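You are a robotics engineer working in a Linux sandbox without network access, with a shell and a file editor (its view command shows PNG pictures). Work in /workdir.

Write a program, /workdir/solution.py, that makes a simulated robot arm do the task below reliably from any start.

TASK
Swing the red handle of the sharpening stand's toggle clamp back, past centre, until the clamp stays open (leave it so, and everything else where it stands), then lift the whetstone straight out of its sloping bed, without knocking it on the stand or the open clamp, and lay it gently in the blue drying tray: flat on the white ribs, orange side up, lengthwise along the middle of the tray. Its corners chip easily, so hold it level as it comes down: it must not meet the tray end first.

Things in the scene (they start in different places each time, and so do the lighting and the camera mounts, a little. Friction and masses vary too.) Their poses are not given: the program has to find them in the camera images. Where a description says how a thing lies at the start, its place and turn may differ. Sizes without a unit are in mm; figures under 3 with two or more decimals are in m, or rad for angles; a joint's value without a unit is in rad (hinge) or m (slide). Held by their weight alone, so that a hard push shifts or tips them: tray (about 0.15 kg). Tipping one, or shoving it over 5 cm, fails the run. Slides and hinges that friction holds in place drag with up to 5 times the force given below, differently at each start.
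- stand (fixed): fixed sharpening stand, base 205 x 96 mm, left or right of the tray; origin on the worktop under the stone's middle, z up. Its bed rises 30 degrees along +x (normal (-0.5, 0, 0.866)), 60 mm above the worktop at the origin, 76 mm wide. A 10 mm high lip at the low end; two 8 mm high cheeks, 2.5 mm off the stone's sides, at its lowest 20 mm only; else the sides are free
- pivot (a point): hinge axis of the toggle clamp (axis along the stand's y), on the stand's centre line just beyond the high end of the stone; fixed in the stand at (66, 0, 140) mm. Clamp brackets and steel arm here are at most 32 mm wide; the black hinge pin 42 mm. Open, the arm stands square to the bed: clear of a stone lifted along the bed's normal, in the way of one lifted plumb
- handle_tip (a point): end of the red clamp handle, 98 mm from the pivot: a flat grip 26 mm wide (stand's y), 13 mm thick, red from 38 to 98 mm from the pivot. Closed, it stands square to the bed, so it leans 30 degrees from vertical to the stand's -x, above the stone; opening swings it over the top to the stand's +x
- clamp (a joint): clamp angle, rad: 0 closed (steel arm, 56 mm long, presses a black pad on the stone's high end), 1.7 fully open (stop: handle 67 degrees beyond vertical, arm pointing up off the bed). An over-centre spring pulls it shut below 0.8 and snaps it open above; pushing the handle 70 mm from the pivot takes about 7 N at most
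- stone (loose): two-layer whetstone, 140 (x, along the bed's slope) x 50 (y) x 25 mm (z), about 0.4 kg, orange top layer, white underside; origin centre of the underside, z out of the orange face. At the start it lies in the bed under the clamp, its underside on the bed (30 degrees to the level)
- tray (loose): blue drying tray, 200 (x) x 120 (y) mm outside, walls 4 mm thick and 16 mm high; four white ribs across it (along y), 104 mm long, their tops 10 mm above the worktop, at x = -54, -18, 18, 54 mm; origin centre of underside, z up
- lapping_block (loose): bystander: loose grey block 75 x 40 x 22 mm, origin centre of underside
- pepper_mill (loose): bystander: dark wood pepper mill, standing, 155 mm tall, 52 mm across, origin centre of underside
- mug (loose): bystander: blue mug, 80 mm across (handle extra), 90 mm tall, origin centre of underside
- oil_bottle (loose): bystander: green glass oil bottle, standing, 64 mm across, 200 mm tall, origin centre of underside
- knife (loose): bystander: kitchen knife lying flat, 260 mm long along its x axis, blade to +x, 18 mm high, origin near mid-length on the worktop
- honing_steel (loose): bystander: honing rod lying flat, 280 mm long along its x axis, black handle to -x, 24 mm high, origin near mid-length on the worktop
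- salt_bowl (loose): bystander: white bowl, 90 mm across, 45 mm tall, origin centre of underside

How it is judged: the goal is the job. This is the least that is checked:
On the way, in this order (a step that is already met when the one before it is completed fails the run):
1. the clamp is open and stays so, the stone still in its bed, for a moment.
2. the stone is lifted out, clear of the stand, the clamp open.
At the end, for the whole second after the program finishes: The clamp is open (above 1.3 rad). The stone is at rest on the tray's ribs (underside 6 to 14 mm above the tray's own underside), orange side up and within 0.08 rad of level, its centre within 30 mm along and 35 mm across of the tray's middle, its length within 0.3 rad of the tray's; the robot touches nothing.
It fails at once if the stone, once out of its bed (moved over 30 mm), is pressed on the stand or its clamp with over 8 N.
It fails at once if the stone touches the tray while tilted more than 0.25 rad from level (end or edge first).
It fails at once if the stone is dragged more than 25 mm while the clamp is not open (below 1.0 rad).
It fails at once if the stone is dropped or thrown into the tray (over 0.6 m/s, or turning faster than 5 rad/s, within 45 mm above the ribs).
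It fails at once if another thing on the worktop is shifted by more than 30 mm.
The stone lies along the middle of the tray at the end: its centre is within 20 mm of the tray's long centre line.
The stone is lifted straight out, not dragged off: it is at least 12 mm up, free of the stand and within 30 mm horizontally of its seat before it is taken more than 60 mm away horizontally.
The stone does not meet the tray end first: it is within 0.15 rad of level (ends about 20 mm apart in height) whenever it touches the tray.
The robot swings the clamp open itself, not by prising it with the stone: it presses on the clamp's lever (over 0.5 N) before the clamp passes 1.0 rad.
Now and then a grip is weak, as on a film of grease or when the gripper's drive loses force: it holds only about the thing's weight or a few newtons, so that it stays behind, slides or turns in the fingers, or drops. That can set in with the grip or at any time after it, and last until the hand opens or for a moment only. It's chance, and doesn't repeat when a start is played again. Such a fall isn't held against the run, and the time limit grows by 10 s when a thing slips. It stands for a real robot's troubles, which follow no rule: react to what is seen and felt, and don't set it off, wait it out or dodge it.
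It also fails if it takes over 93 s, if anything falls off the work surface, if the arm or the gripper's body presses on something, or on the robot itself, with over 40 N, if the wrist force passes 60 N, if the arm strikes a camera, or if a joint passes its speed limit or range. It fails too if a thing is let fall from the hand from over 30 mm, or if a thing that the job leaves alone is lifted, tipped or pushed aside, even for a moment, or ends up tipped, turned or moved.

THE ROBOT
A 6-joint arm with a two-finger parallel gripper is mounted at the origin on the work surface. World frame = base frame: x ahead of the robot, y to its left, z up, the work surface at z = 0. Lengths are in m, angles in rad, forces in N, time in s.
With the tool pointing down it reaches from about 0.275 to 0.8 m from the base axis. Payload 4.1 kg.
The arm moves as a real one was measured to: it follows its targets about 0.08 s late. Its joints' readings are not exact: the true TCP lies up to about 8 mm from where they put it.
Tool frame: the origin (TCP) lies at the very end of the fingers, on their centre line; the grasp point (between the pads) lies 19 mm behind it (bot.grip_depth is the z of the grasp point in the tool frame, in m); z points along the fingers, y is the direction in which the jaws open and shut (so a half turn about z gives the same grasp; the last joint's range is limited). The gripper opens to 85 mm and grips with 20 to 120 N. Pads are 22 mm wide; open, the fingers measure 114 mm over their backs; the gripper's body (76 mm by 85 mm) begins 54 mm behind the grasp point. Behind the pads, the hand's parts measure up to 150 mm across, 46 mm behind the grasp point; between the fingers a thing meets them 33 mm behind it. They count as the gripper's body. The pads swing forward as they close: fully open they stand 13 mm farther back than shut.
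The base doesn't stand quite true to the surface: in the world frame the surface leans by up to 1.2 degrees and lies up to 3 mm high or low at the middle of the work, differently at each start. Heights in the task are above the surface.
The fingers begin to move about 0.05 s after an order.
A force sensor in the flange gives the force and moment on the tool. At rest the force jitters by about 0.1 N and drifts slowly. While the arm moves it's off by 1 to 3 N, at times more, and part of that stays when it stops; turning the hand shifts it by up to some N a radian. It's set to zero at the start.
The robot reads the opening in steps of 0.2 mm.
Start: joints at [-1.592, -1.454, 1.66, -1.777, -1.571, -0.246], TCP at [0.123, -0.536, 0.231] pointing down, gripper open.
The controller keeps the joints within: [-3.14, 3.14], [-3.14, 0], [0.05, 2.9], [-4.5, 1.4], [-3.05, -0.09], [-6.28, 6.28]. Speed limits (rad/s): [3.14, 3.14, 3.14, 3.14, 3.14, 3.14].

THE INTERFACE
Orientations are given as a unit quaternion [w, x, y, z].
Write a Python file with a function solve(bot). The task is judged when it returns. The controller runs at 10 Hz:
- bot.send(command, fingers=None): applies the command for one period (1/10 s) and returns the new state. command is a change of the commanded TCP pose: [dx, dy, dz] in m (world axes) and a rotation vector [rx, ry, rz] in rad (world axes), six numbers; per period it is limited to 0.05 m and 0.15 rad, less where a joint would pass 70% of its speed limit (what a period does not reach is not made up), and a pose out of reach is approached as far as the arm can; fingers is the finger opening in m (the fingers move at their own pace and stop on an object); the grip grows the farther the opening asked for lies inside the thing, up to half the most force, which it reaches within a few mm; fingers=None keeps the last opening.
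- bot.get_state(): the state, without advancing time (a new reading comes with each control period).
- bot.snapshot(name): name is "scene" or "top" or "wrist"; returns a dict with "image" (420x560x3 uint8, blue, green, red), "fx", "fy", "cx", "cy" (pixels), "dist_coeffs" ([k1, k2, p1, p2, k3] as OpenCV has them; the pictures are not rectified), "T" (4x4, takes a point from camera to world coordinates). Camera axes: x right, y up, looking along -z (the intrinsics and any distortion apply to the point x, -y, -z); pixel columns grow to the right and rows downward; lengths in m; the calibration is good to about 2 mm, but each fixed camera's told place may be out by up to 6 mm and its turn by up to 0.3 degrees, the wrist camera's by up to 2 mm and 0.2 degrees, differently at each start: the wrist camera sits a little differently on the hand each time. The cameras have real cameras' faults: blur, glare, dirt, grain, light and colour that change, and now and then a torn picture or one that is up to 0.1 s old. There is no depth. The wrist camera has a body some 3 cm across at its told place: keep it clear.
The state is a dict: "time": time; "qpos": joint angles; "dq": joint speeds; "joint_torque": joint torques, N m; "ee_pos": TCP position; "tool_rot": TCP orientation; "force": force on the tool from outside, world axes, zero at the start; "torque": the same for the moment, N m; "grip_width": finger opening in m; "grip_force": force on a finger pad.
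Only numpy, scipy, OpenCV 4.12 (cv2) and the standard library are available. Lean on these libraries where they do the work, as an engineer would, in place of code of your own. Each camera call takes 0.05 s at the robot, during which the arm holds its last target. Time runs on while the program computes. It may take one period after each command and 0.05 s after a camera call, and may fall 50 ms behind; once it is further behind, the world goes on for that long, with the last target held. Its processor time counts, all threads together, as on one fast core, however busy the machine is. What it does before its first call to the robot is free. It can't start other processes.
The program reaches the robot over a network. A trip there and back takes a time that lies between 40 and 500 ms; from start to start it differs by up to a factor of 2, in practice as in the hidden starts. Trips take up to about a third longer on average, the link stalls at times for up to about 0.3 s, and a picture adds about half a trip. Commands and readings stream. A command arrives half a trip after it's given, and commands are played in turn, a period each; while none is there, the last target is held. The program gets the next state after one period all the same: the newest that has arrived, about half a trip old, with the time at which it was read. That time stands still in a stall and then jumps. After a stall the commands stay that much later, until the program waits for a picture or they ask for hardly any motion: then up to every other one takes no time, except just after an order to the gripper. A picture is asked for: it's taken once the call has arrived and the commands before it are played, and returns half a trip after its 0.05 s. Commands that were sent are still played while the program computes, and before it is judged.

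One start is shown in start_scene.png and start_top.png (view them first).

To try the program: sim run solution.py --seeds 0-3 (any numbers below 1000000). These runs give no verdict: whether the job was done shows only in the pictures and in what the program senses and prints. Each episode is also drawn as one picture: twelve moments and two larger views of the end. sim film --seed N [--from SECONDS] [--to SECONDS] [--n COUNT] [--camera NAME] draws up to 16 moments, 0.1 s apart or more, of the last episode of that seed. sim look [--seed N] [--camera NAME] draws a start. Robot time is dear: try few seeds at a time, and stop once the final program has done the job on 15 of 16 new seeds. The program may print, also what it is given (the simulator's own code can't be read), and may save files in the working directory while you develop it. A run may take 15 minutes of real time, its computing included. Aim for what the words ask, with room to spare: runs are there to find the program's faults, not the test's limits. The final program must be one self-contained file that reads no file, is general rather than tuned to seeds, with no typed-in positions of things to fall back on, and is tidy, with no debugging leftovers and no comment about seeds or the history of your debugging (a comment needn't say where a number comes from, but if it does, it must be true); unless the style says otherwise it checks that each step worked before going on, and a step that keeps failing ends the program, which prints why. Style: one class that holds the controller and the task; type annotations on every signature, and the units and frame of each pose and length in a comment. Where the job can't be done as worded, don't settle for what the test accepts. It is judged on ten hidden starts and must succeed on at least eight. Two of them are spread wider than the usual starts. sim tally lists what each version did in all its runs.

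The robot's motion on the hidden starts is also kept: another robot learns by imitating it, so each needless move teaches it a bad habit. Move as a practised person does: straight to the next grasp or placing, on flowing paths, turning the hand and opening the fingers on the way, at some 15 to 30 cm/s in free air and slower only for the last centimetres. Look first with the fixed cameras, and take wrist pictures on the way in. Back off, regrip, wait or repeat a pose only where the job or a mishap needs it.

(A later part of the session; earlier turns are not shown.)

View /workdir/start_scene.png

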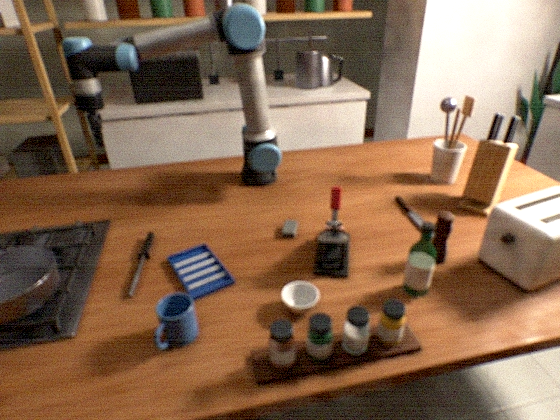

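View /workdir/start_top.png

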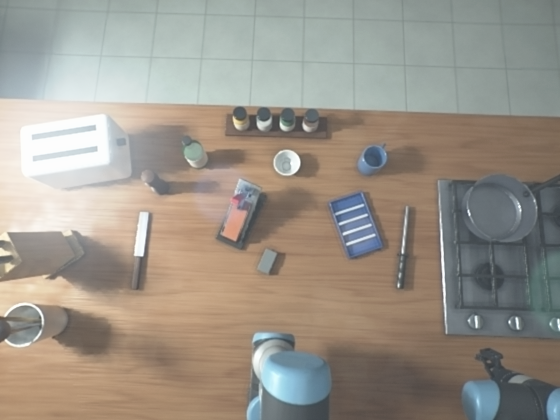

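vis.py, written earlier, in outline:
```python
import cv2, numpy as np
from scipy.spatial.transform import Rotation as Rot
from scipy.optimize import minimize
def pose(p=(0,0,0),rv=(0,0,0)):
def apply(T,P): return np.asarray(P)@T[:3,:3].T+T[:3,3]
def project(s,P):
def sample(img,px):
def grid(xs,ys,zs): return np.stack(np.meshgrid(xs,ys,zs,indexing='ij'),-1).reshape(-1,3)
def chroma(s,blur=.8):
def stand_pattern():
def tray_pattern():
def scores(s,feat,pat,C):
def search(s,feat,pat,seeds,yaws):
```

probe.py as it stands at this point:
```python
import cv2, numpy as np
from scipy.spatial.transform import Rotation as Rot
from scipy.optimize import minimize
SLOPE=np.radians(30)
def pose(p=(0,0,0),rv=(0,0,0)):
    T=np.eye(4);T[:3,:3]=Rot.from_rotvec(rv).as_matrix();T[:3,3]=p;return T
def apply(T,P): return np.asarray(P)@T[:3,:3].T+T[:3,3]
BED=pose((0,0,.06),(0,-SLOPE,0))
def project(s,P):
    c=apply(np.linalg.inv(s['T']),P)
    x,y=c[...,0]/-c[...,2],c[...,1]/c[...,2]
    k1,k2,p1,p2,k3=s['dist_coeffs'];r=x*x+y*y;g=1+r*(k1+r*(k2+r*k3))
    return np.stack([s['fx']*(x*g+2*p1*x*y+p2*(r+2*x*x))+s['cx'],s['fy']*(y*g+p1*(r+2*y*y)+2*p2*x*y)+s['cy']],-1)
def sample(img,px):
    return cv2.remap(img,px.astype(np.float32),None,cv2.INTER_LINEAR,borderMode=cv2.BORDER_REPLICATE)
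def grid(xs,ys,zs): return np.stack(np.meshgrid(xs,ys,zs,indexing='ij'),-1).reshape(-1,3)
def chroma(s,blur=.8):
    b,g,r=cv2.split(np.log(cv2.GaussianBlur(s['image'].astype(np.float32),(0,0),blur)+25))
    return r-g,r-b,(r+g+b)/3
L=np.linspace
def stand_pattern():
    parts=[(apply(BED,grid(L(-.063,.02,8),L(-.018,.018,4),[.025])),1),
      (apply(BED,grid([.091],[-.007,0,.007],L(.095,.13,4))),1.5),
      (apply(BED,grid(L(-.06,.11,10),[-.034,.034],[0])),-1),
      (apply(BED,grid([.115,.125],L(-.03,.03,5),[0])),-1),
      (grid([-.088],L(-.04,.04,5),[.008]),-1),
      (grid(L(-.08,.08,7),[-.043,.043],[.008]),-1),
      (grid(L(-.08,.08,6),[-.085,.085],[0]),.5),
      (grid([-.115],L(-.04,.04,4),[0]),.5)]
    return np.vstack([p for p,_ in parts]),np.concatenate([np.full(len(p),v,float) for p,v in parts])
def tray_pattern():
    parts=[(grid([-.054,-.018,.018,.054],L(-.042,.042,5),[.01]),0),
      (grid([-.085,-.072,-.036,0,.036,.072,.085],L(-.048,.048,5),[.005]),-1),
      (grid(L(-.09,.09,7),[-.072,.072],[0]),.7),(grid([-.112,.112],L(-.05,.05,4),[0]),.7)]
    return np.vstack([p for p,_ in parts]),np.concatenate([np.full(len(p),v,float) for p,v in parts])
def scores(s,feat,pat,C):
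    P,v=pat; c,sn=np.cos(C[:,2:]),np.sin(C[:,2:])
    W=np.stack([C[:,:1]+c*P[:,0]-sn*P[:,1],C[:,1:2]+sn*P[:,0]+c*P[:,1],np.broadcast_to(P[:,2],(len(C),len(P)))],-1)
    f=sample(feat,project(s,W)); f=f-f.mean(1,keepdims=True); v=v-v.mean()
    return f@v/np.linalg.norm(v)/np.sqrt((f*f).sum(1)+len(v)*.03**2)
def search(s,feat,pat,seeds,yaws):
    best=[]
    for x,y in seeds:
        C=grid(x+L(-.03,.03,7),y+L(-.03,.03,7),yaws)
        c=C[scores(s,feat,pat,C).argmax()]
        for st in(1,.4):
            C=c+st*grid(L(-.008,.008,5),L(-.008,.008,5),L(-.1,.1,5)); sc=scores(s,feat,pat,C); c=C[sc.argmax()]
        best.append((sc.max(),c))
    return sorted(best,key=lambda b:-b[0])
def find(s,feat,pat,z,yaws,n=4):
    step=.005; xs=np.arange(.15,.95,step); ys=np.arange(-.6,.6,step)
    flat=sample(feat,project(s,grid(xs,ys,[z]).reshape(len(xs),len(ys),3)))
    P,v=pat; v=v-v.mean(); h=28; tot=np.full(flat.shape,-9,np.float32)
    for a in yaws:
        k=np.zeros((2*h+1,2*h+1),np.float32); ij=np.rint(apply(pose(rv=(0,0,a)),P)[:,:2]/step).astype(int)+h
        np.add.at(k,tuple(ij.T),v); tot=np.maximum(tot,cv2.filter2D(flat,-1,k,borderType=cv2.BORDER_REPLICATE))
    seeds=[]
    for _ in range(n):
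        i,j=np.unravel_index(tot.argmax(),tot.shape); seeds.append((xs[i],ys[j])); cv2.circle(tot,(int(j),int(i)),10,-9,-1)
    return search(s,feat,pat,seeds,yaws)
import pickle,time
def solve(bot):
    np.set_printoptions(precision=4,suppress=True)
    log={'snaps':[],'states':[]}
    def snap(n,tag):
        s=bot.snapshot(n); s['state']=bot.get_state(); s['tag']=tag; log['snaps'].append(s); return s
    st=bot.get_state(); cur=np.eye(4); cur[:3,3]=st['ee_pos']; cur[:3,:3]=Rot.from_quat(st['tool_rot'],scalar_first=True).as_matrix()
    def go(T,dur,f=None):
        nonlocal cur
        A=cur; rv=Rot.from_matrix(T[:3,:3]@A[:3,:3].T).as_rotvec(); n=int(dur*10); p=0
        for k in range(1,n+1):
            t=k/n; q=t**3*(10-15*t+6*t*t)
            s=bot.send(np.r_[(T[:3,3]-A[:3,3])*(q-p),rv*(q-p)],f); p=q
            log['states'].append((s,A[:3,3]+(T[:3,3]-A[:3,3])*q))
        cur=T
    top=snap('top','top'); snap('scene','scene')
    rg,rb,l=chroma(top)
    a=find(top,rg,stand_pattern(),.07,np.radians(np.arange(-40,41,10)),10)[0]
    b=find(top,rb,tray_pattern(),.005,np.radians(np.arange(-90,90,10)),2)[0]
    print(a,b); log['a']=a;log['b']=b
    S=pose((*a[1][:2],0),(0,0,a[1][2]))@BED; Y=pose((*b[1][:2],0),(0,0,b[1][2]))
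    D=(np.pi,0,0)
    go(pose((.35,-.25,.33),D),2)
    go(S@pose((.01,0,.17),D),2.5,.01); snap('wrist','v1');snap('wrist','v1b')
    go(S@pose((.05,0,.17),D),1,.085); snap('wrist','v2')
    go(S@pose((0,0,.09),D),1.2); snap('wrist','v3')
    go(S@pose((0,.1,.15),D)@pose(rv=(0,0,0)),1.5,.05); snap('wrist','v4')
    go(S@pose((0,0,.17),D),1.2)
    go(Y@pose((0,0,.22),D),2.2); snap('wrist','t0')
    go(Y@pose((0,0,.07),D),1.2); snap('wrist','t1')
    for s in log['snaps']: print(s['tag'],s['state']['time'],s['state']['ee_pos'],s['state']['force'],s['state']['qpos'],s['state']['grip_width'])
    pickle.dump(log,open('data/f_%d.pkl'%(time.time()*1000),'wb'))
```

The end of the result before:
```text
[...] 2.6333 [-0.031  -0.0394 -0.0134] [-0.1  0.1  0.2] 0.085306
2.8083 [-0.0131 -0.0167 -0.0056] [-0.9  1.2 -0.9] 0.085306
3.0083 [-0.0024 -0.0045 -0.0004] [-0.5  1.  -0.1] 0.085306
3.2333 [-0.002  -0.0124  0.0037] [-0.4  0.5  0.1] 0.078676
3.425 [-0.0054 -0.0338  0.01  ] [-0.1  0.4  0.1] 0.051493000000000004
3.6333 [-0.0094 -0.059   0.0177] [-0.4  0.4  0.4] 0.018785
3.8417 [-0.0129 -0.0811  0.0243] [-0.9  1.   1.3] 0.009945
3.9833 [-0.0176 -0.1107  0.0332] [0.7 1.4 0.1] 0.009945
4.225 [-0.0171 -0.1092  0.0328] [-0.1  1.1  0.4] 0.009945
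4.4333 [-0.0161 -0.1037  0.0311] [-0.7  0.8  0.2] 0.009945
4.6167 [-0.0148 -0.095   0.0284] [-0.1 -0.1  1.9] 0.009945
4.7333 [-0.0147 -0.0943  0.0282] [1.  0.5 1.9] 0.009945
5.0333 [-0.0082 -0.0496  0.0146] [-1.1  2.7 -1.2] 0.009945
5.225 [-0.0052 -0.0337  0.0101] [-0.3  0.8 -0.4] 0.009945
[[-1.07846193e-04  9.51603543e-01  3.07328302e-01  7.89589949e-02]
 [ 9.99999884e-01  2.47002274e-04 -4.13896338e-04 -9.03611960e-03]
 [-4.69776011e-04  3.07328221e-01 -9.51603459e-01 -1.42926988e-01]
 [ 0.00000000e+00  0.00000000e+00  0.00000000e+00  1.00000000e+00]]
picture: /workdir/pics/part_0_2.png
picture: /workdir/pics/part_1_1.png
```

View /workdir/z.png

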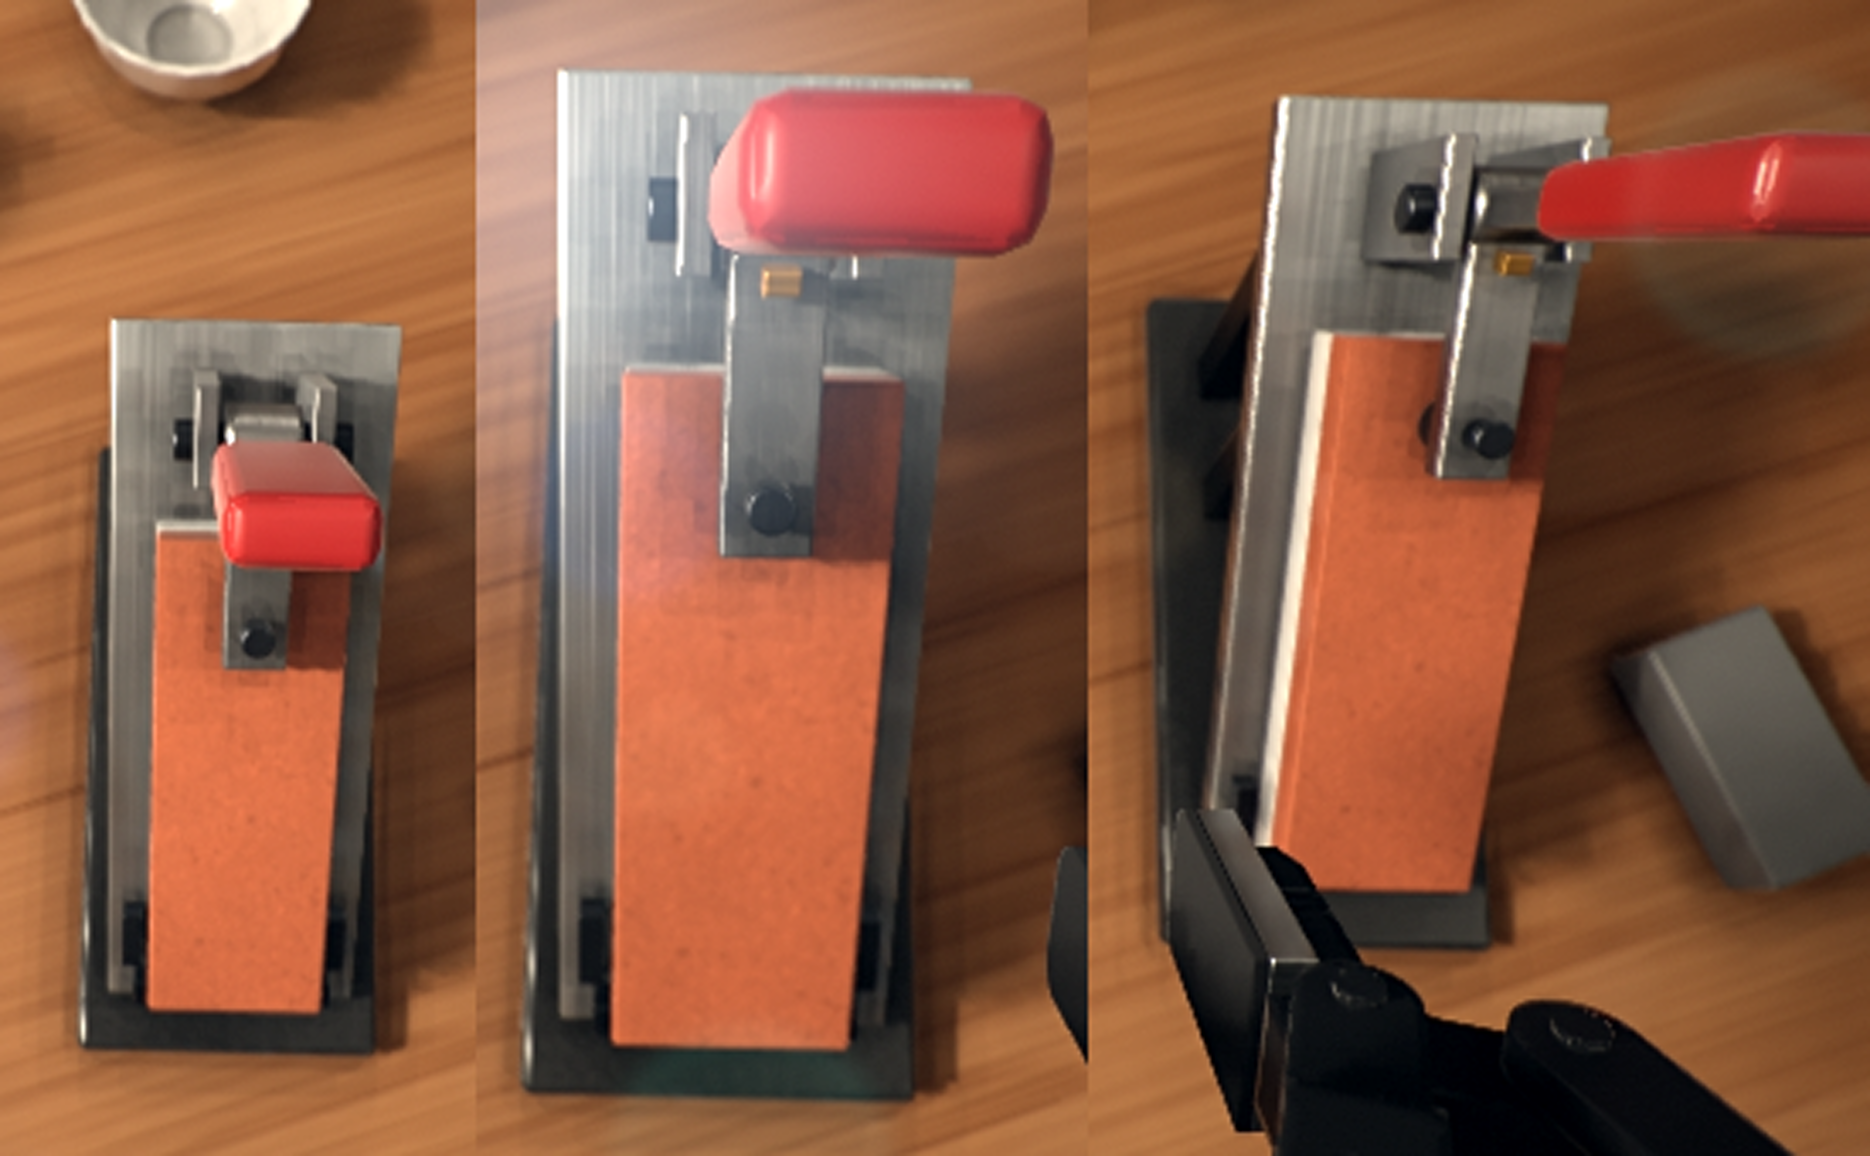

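```bash
cd /workdir; cat > t2.py <<'E'
import pickle,glob,cv2,numpy as np
from vis import *
from scipy.optimize import least_squares
np.set_printoptions(precision=4,suppress=True)
Lg=pickle.load(open(sorted(glob.glob('data/f_*'))[0],'rb'));S={s['tag']:s for s in Lg['snaps']}
off={'v2':(0,230),'v3':(476,230),'v4':(1088,330)}
obs={'v2':dict(sHL=(157,535),sLL=(148,1009),sLR=(321,1011),bL=(111,319),bR=(401,325),nL=(80,1047),nR=(376,1051),fL=(100,449),lL=(108,992),aL=(223,667),aR=(286,668)),
'v3':dict(sHL=(624,378),sHR=(903,383),sLL=(612,1046),sLR=(849,1049),bL=(559,70),bR=(969,79),nL=(523,1092),nR=(914,1098),lL=(560,1017),aL=(721,555),aR=(812,556)),
'v4':dict(sHL=(1350,338),sLR=(1469,891),bL=(1281,97),bR=(1609,103),fL=(1150,299),nR=(1488,946),aL=(1437,477),aR=(1507,478))}
def model(p):
    b=lambda *a:apply(BED,a)
    return dict(sHL=b(.07,.025,.025),sHR=b(.07,-.025,.025),sLL=b(-.07,.025,.025),sLR=b(-.07,-.025,.025),bL=b(p[6],.038,0),bR=b(p[6],-.038,0),lL=b(p[7],.038,0),
     nL=(p[8],.048,p[9]),nR=(p[8],-.048,p[9]),fL=(p[10],.048,p[9]),aL=b(p[11],p[12],p[13]),aR=b(p[11],-p[12],p[13]))
def res(p):
    T=pose(p[:3],p[3:6]);m=model(p);r=[]
    for v,o in obs.items():
        for k,(X,Y) in o.items(): r+=list(project(S[v],apply(T,m[k]))-[(X-off[v][0])/3.4-.5+off[v][1],Y/3.4-.5+30])
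    return np.array(r)
r=least_squares(res,[.486,.12,0,0,0,-.3,.125,-.08,-.09,.01,.11,.035,.008,.04]);print(r.x,r.fun.round(1))
T=pose(r.x[:3],r.x[3:6])
H=[apply(BED,[.0972+a,y,.0363+n]) for a in(-.0065,.0065) for y in(-.013,.013) for n in(.038,.098)]
pts=np.array(list(model(r.x).values())+H)
o=[]
for t in('top','scene'):
    px=project(S[t],apply(T,pts));c=px.mean(0).astype(int)-55
    im=cv2.resize(S[t]['image'][c[1]:c[1]+110,c[0]:c[0]+110],None,fx=7,fy=7,interpolation=cv2.INTER_CUBIC)
    for q in px: cv2.circle(im,tuple(((q-c+.5)*7).astype(int)),2,(0,255,0),-1)
    o.append(im)
cv2.imwrite('z.png',np.hstack(o))
cv2.imwrite('m.png',cv2.resize(np.hstack([cv2.imread(f'looks/scene_{i}.png')[y:y+130,x:x+110] for i,x,y in((8,290,150),(38,270,160),(1,130,170),(44,290,165))]),None,fx=4.2,fy=4.2,interpolation=cv2.INTER_CUBIC))
E
python3 t2.py
```

View /workdir/z.png

View /workdir/m.png

```text
[ 0.4714  0.1112 -0.0043 -0.005   0.0026 -0.3213  0.1227 -0.0825 -0.0892
  0.0088  0.1141  0.043   0.0076  0.0437] [-1.4  1.1 -0.6 -0.4 -0.8  0.2 -1.  -0.4 -0.1 -0.5 -1.4 -0.6 -0.1  0.2
 -1.  -1.4 -0.5 -0.2 -0.8 -0.3 -1.  -0.2 -0.2 -1.6  2.  -1.4  1.  -0.8
  0.6 -0.1  0.2 -1.3  2.3 -1.7 -0.2 -1.2  1.8 -0.3  1.   0.2  0.6 -1.2
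  0.8 -0.9 -1.8  2.3 -1.2  1.9 -0.4  2.2 -0.5  2.5 -1.7  1.3 -0.   2.1
  0.2  1.5  0.1  1.7]
```

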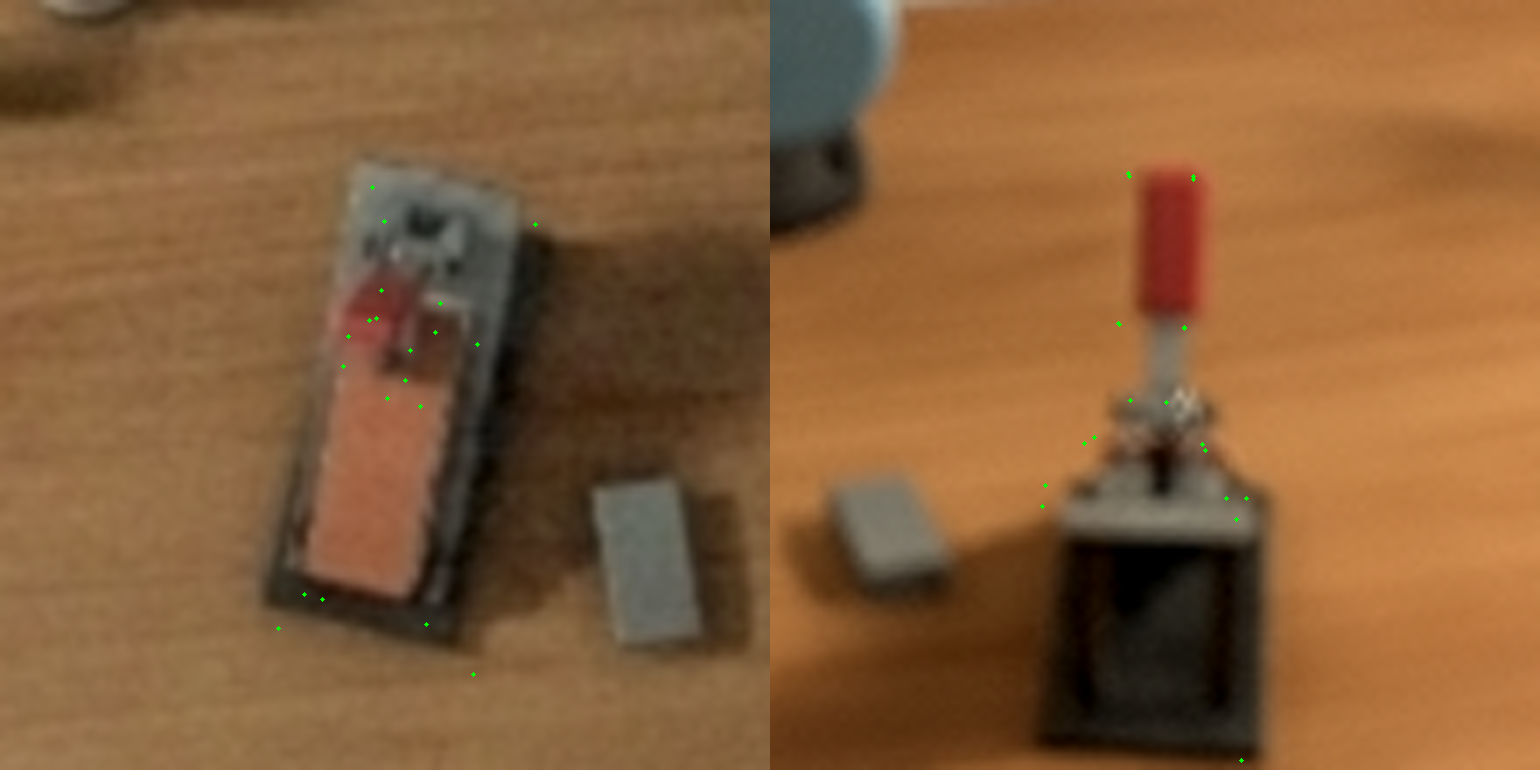

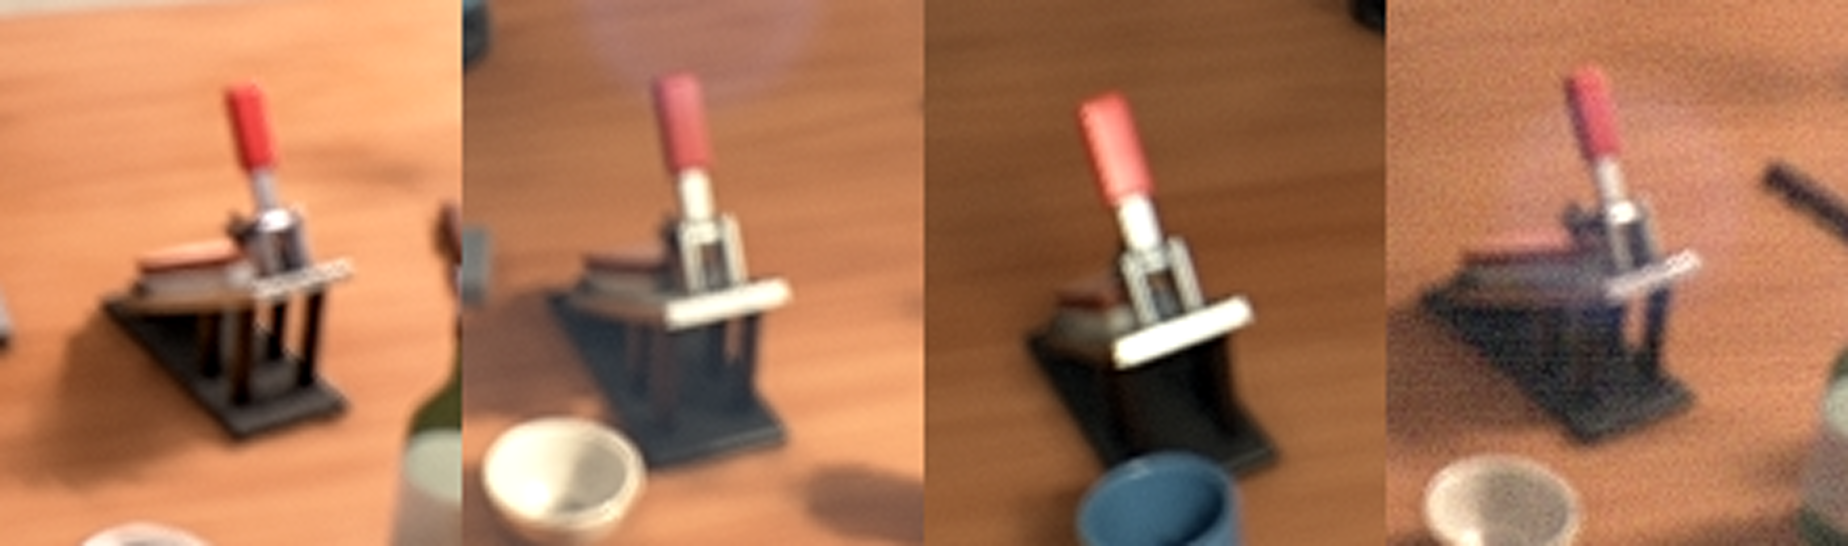

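```bash
cd /workdir; python3 - <<'E'
s=open('probe.py').read()
a=s.index("    go(pose((.35");b=s.index("    for s in log['snaps']: print")
s=s[:a]+'''    go(pose((.35,-.25,.33),D),2)
    go(S@pose((.02,0,.17),D),2.2,.0); snap('wrist','v1');snap('scene','s1');snap('wrist','v1b');snap('top','top1')
    go(S@pose((.02,0,.17),D),.8,.085); snap('wrist','v2');snap('scene','s2')
    go(S@pose((0,0,.09),D),1.); snap('wrist','v3');snap('scene','s3')
    go(S@pose((-.03,0,.17),D),1.)
    go(Y@pose((0,0,.09),D),2.2,.05); snap('wrist','t1');snap('scene','s4');snap('top','top4')
'''+"    pickle.dump(log,open('data/g_%03d_%d.pkl'%(a[1][0]*1000,time.time()*1000),'wb'))\n"
s=s.replace("    go(S@pose((-.03,0,.17),D),1.)\n    go(Y@pose((0,0,.09),D),2.2,.05)","    go(S@pose((-.03,0,.17),D),1.)\n    go(Y@pose((0,0,.2),D),1.8,.05);go(Y@pose((0,0,.09),D),.9)")
open('probe.py','w').write(s)
E
sim run probe.py --seeds 21,22,5,13,8 | grep -v drawn; python3 -c "
import pickle,glob,cv2,numpy as np
from vis import *
r=[];q=[]
for f in sorted(glob.glob('data/g_*')):
    L=pickle.load(open(f,'rb'));S={s['tag']:s for s in L['snaps']};print(f)
    r+=[cv2.resize(np.hstack([(255*(S[t]['image']/255)**.4).astype(np.uint8) for t in('v1','v2','v3','t1')]),None,fx=.8,fy=.8)]
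    o=[]
    for t in('s1','s2','s3','s4','top1','top4'):
        c=project(S[t],S[t]['state']['ee_pos']).astype(int)-50
        o.append(cv2.resize(S[t]['image'][c[1]:c[1]+100,c[0]:c[0]+100],None,fx=3,fy=3,interpolation=cv2.INTER_CUBIC))
    q.append(np.hstack(o))
cv2.imwrite('m.png',np.vstack(r));cv2.imwrite('z.png',np.vstack(q))"
```

View /workdir/m.png

View /workdir/z.png

```text
seed 21: ran (20.02 s, 0.09 s of it while the program computed)
  peaks (forces smoothed over 0.04 s; joint_speed as a share of its limit): {'wrist_N': 3.77, 'joint_speed': 0.41}
  printed:
    (np.float64(0.8446672027601624), array([ 0.6026,  0.159 , -0.2691])) (np.float64(0.9645332883789167), array([ 0.5834, -0.22  , -0.2991]))
seed 22: ran (16.52 s, 0.12 s of it while the program computed)
  peaks (forces smoothed over 0.04 s; joint_speed as a share of its limit): {'wrist_N': 1.08, 'joint_speed': 0.42}
  printed:
    (np.float64(0.7219033923825537), array([ 0.4876, -0.2426,  0.01  ])) (np.float64(0.8739637538470038), array([0.476 , 0.11  , 0.2691]))
seed 5: ran (16.66 s, 0.09 s of it while the program computed)
  peaks (forces smoothed over 0.04 s; joint_speed as a share of its limit): {'wrist_N': 1.49, 'joint_speed': 0.48}
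  printed:
    (np.float64(0.8138797086606832), array([ 0.4534, -0.2784, -0.3291])) (np.float64(0.993345907354797), array([ 0.519 ,  0.16  , -0.3691]))
seed 13: ran (16.82 s, 0.09 s of it while the program computed)
  peaks (forces smoothed over 0.04 s; joint_speed as a share of its limit): {'wrist_N': 2.39, 'joint_speed': 0.4}
  printed:
    (np.float64(0.9087796888627586), array([ 0.521 , -0.109 , -0.1945])) (np.float64(0.9504556929740889), array([ 0.585 ,  0.289 , -0.4191]))
seed 8: ran (18.37 s, 0.08 s of it while the program computed)
  peaks (forces smoothed over 0.04 s; joint_speed as a share of its limit): {'wrist_N': 3.97, 'joint_speed': 0.31}
  printed:
    (np.float64(0.8816815501247912), array([0.4684, 0.181 , 0.2445])) (np.float64(0.982853869731558), array([ 0.5084, -0.2666, -0.1045]))
5 run
data/g_453_1799215243691.pkl
data/g_468_1799215272615.pkl
data/g_487_1799215240330.pkl
data/g_521_1799215243167.pkl
data/g_602_1799215246858.pkl
```

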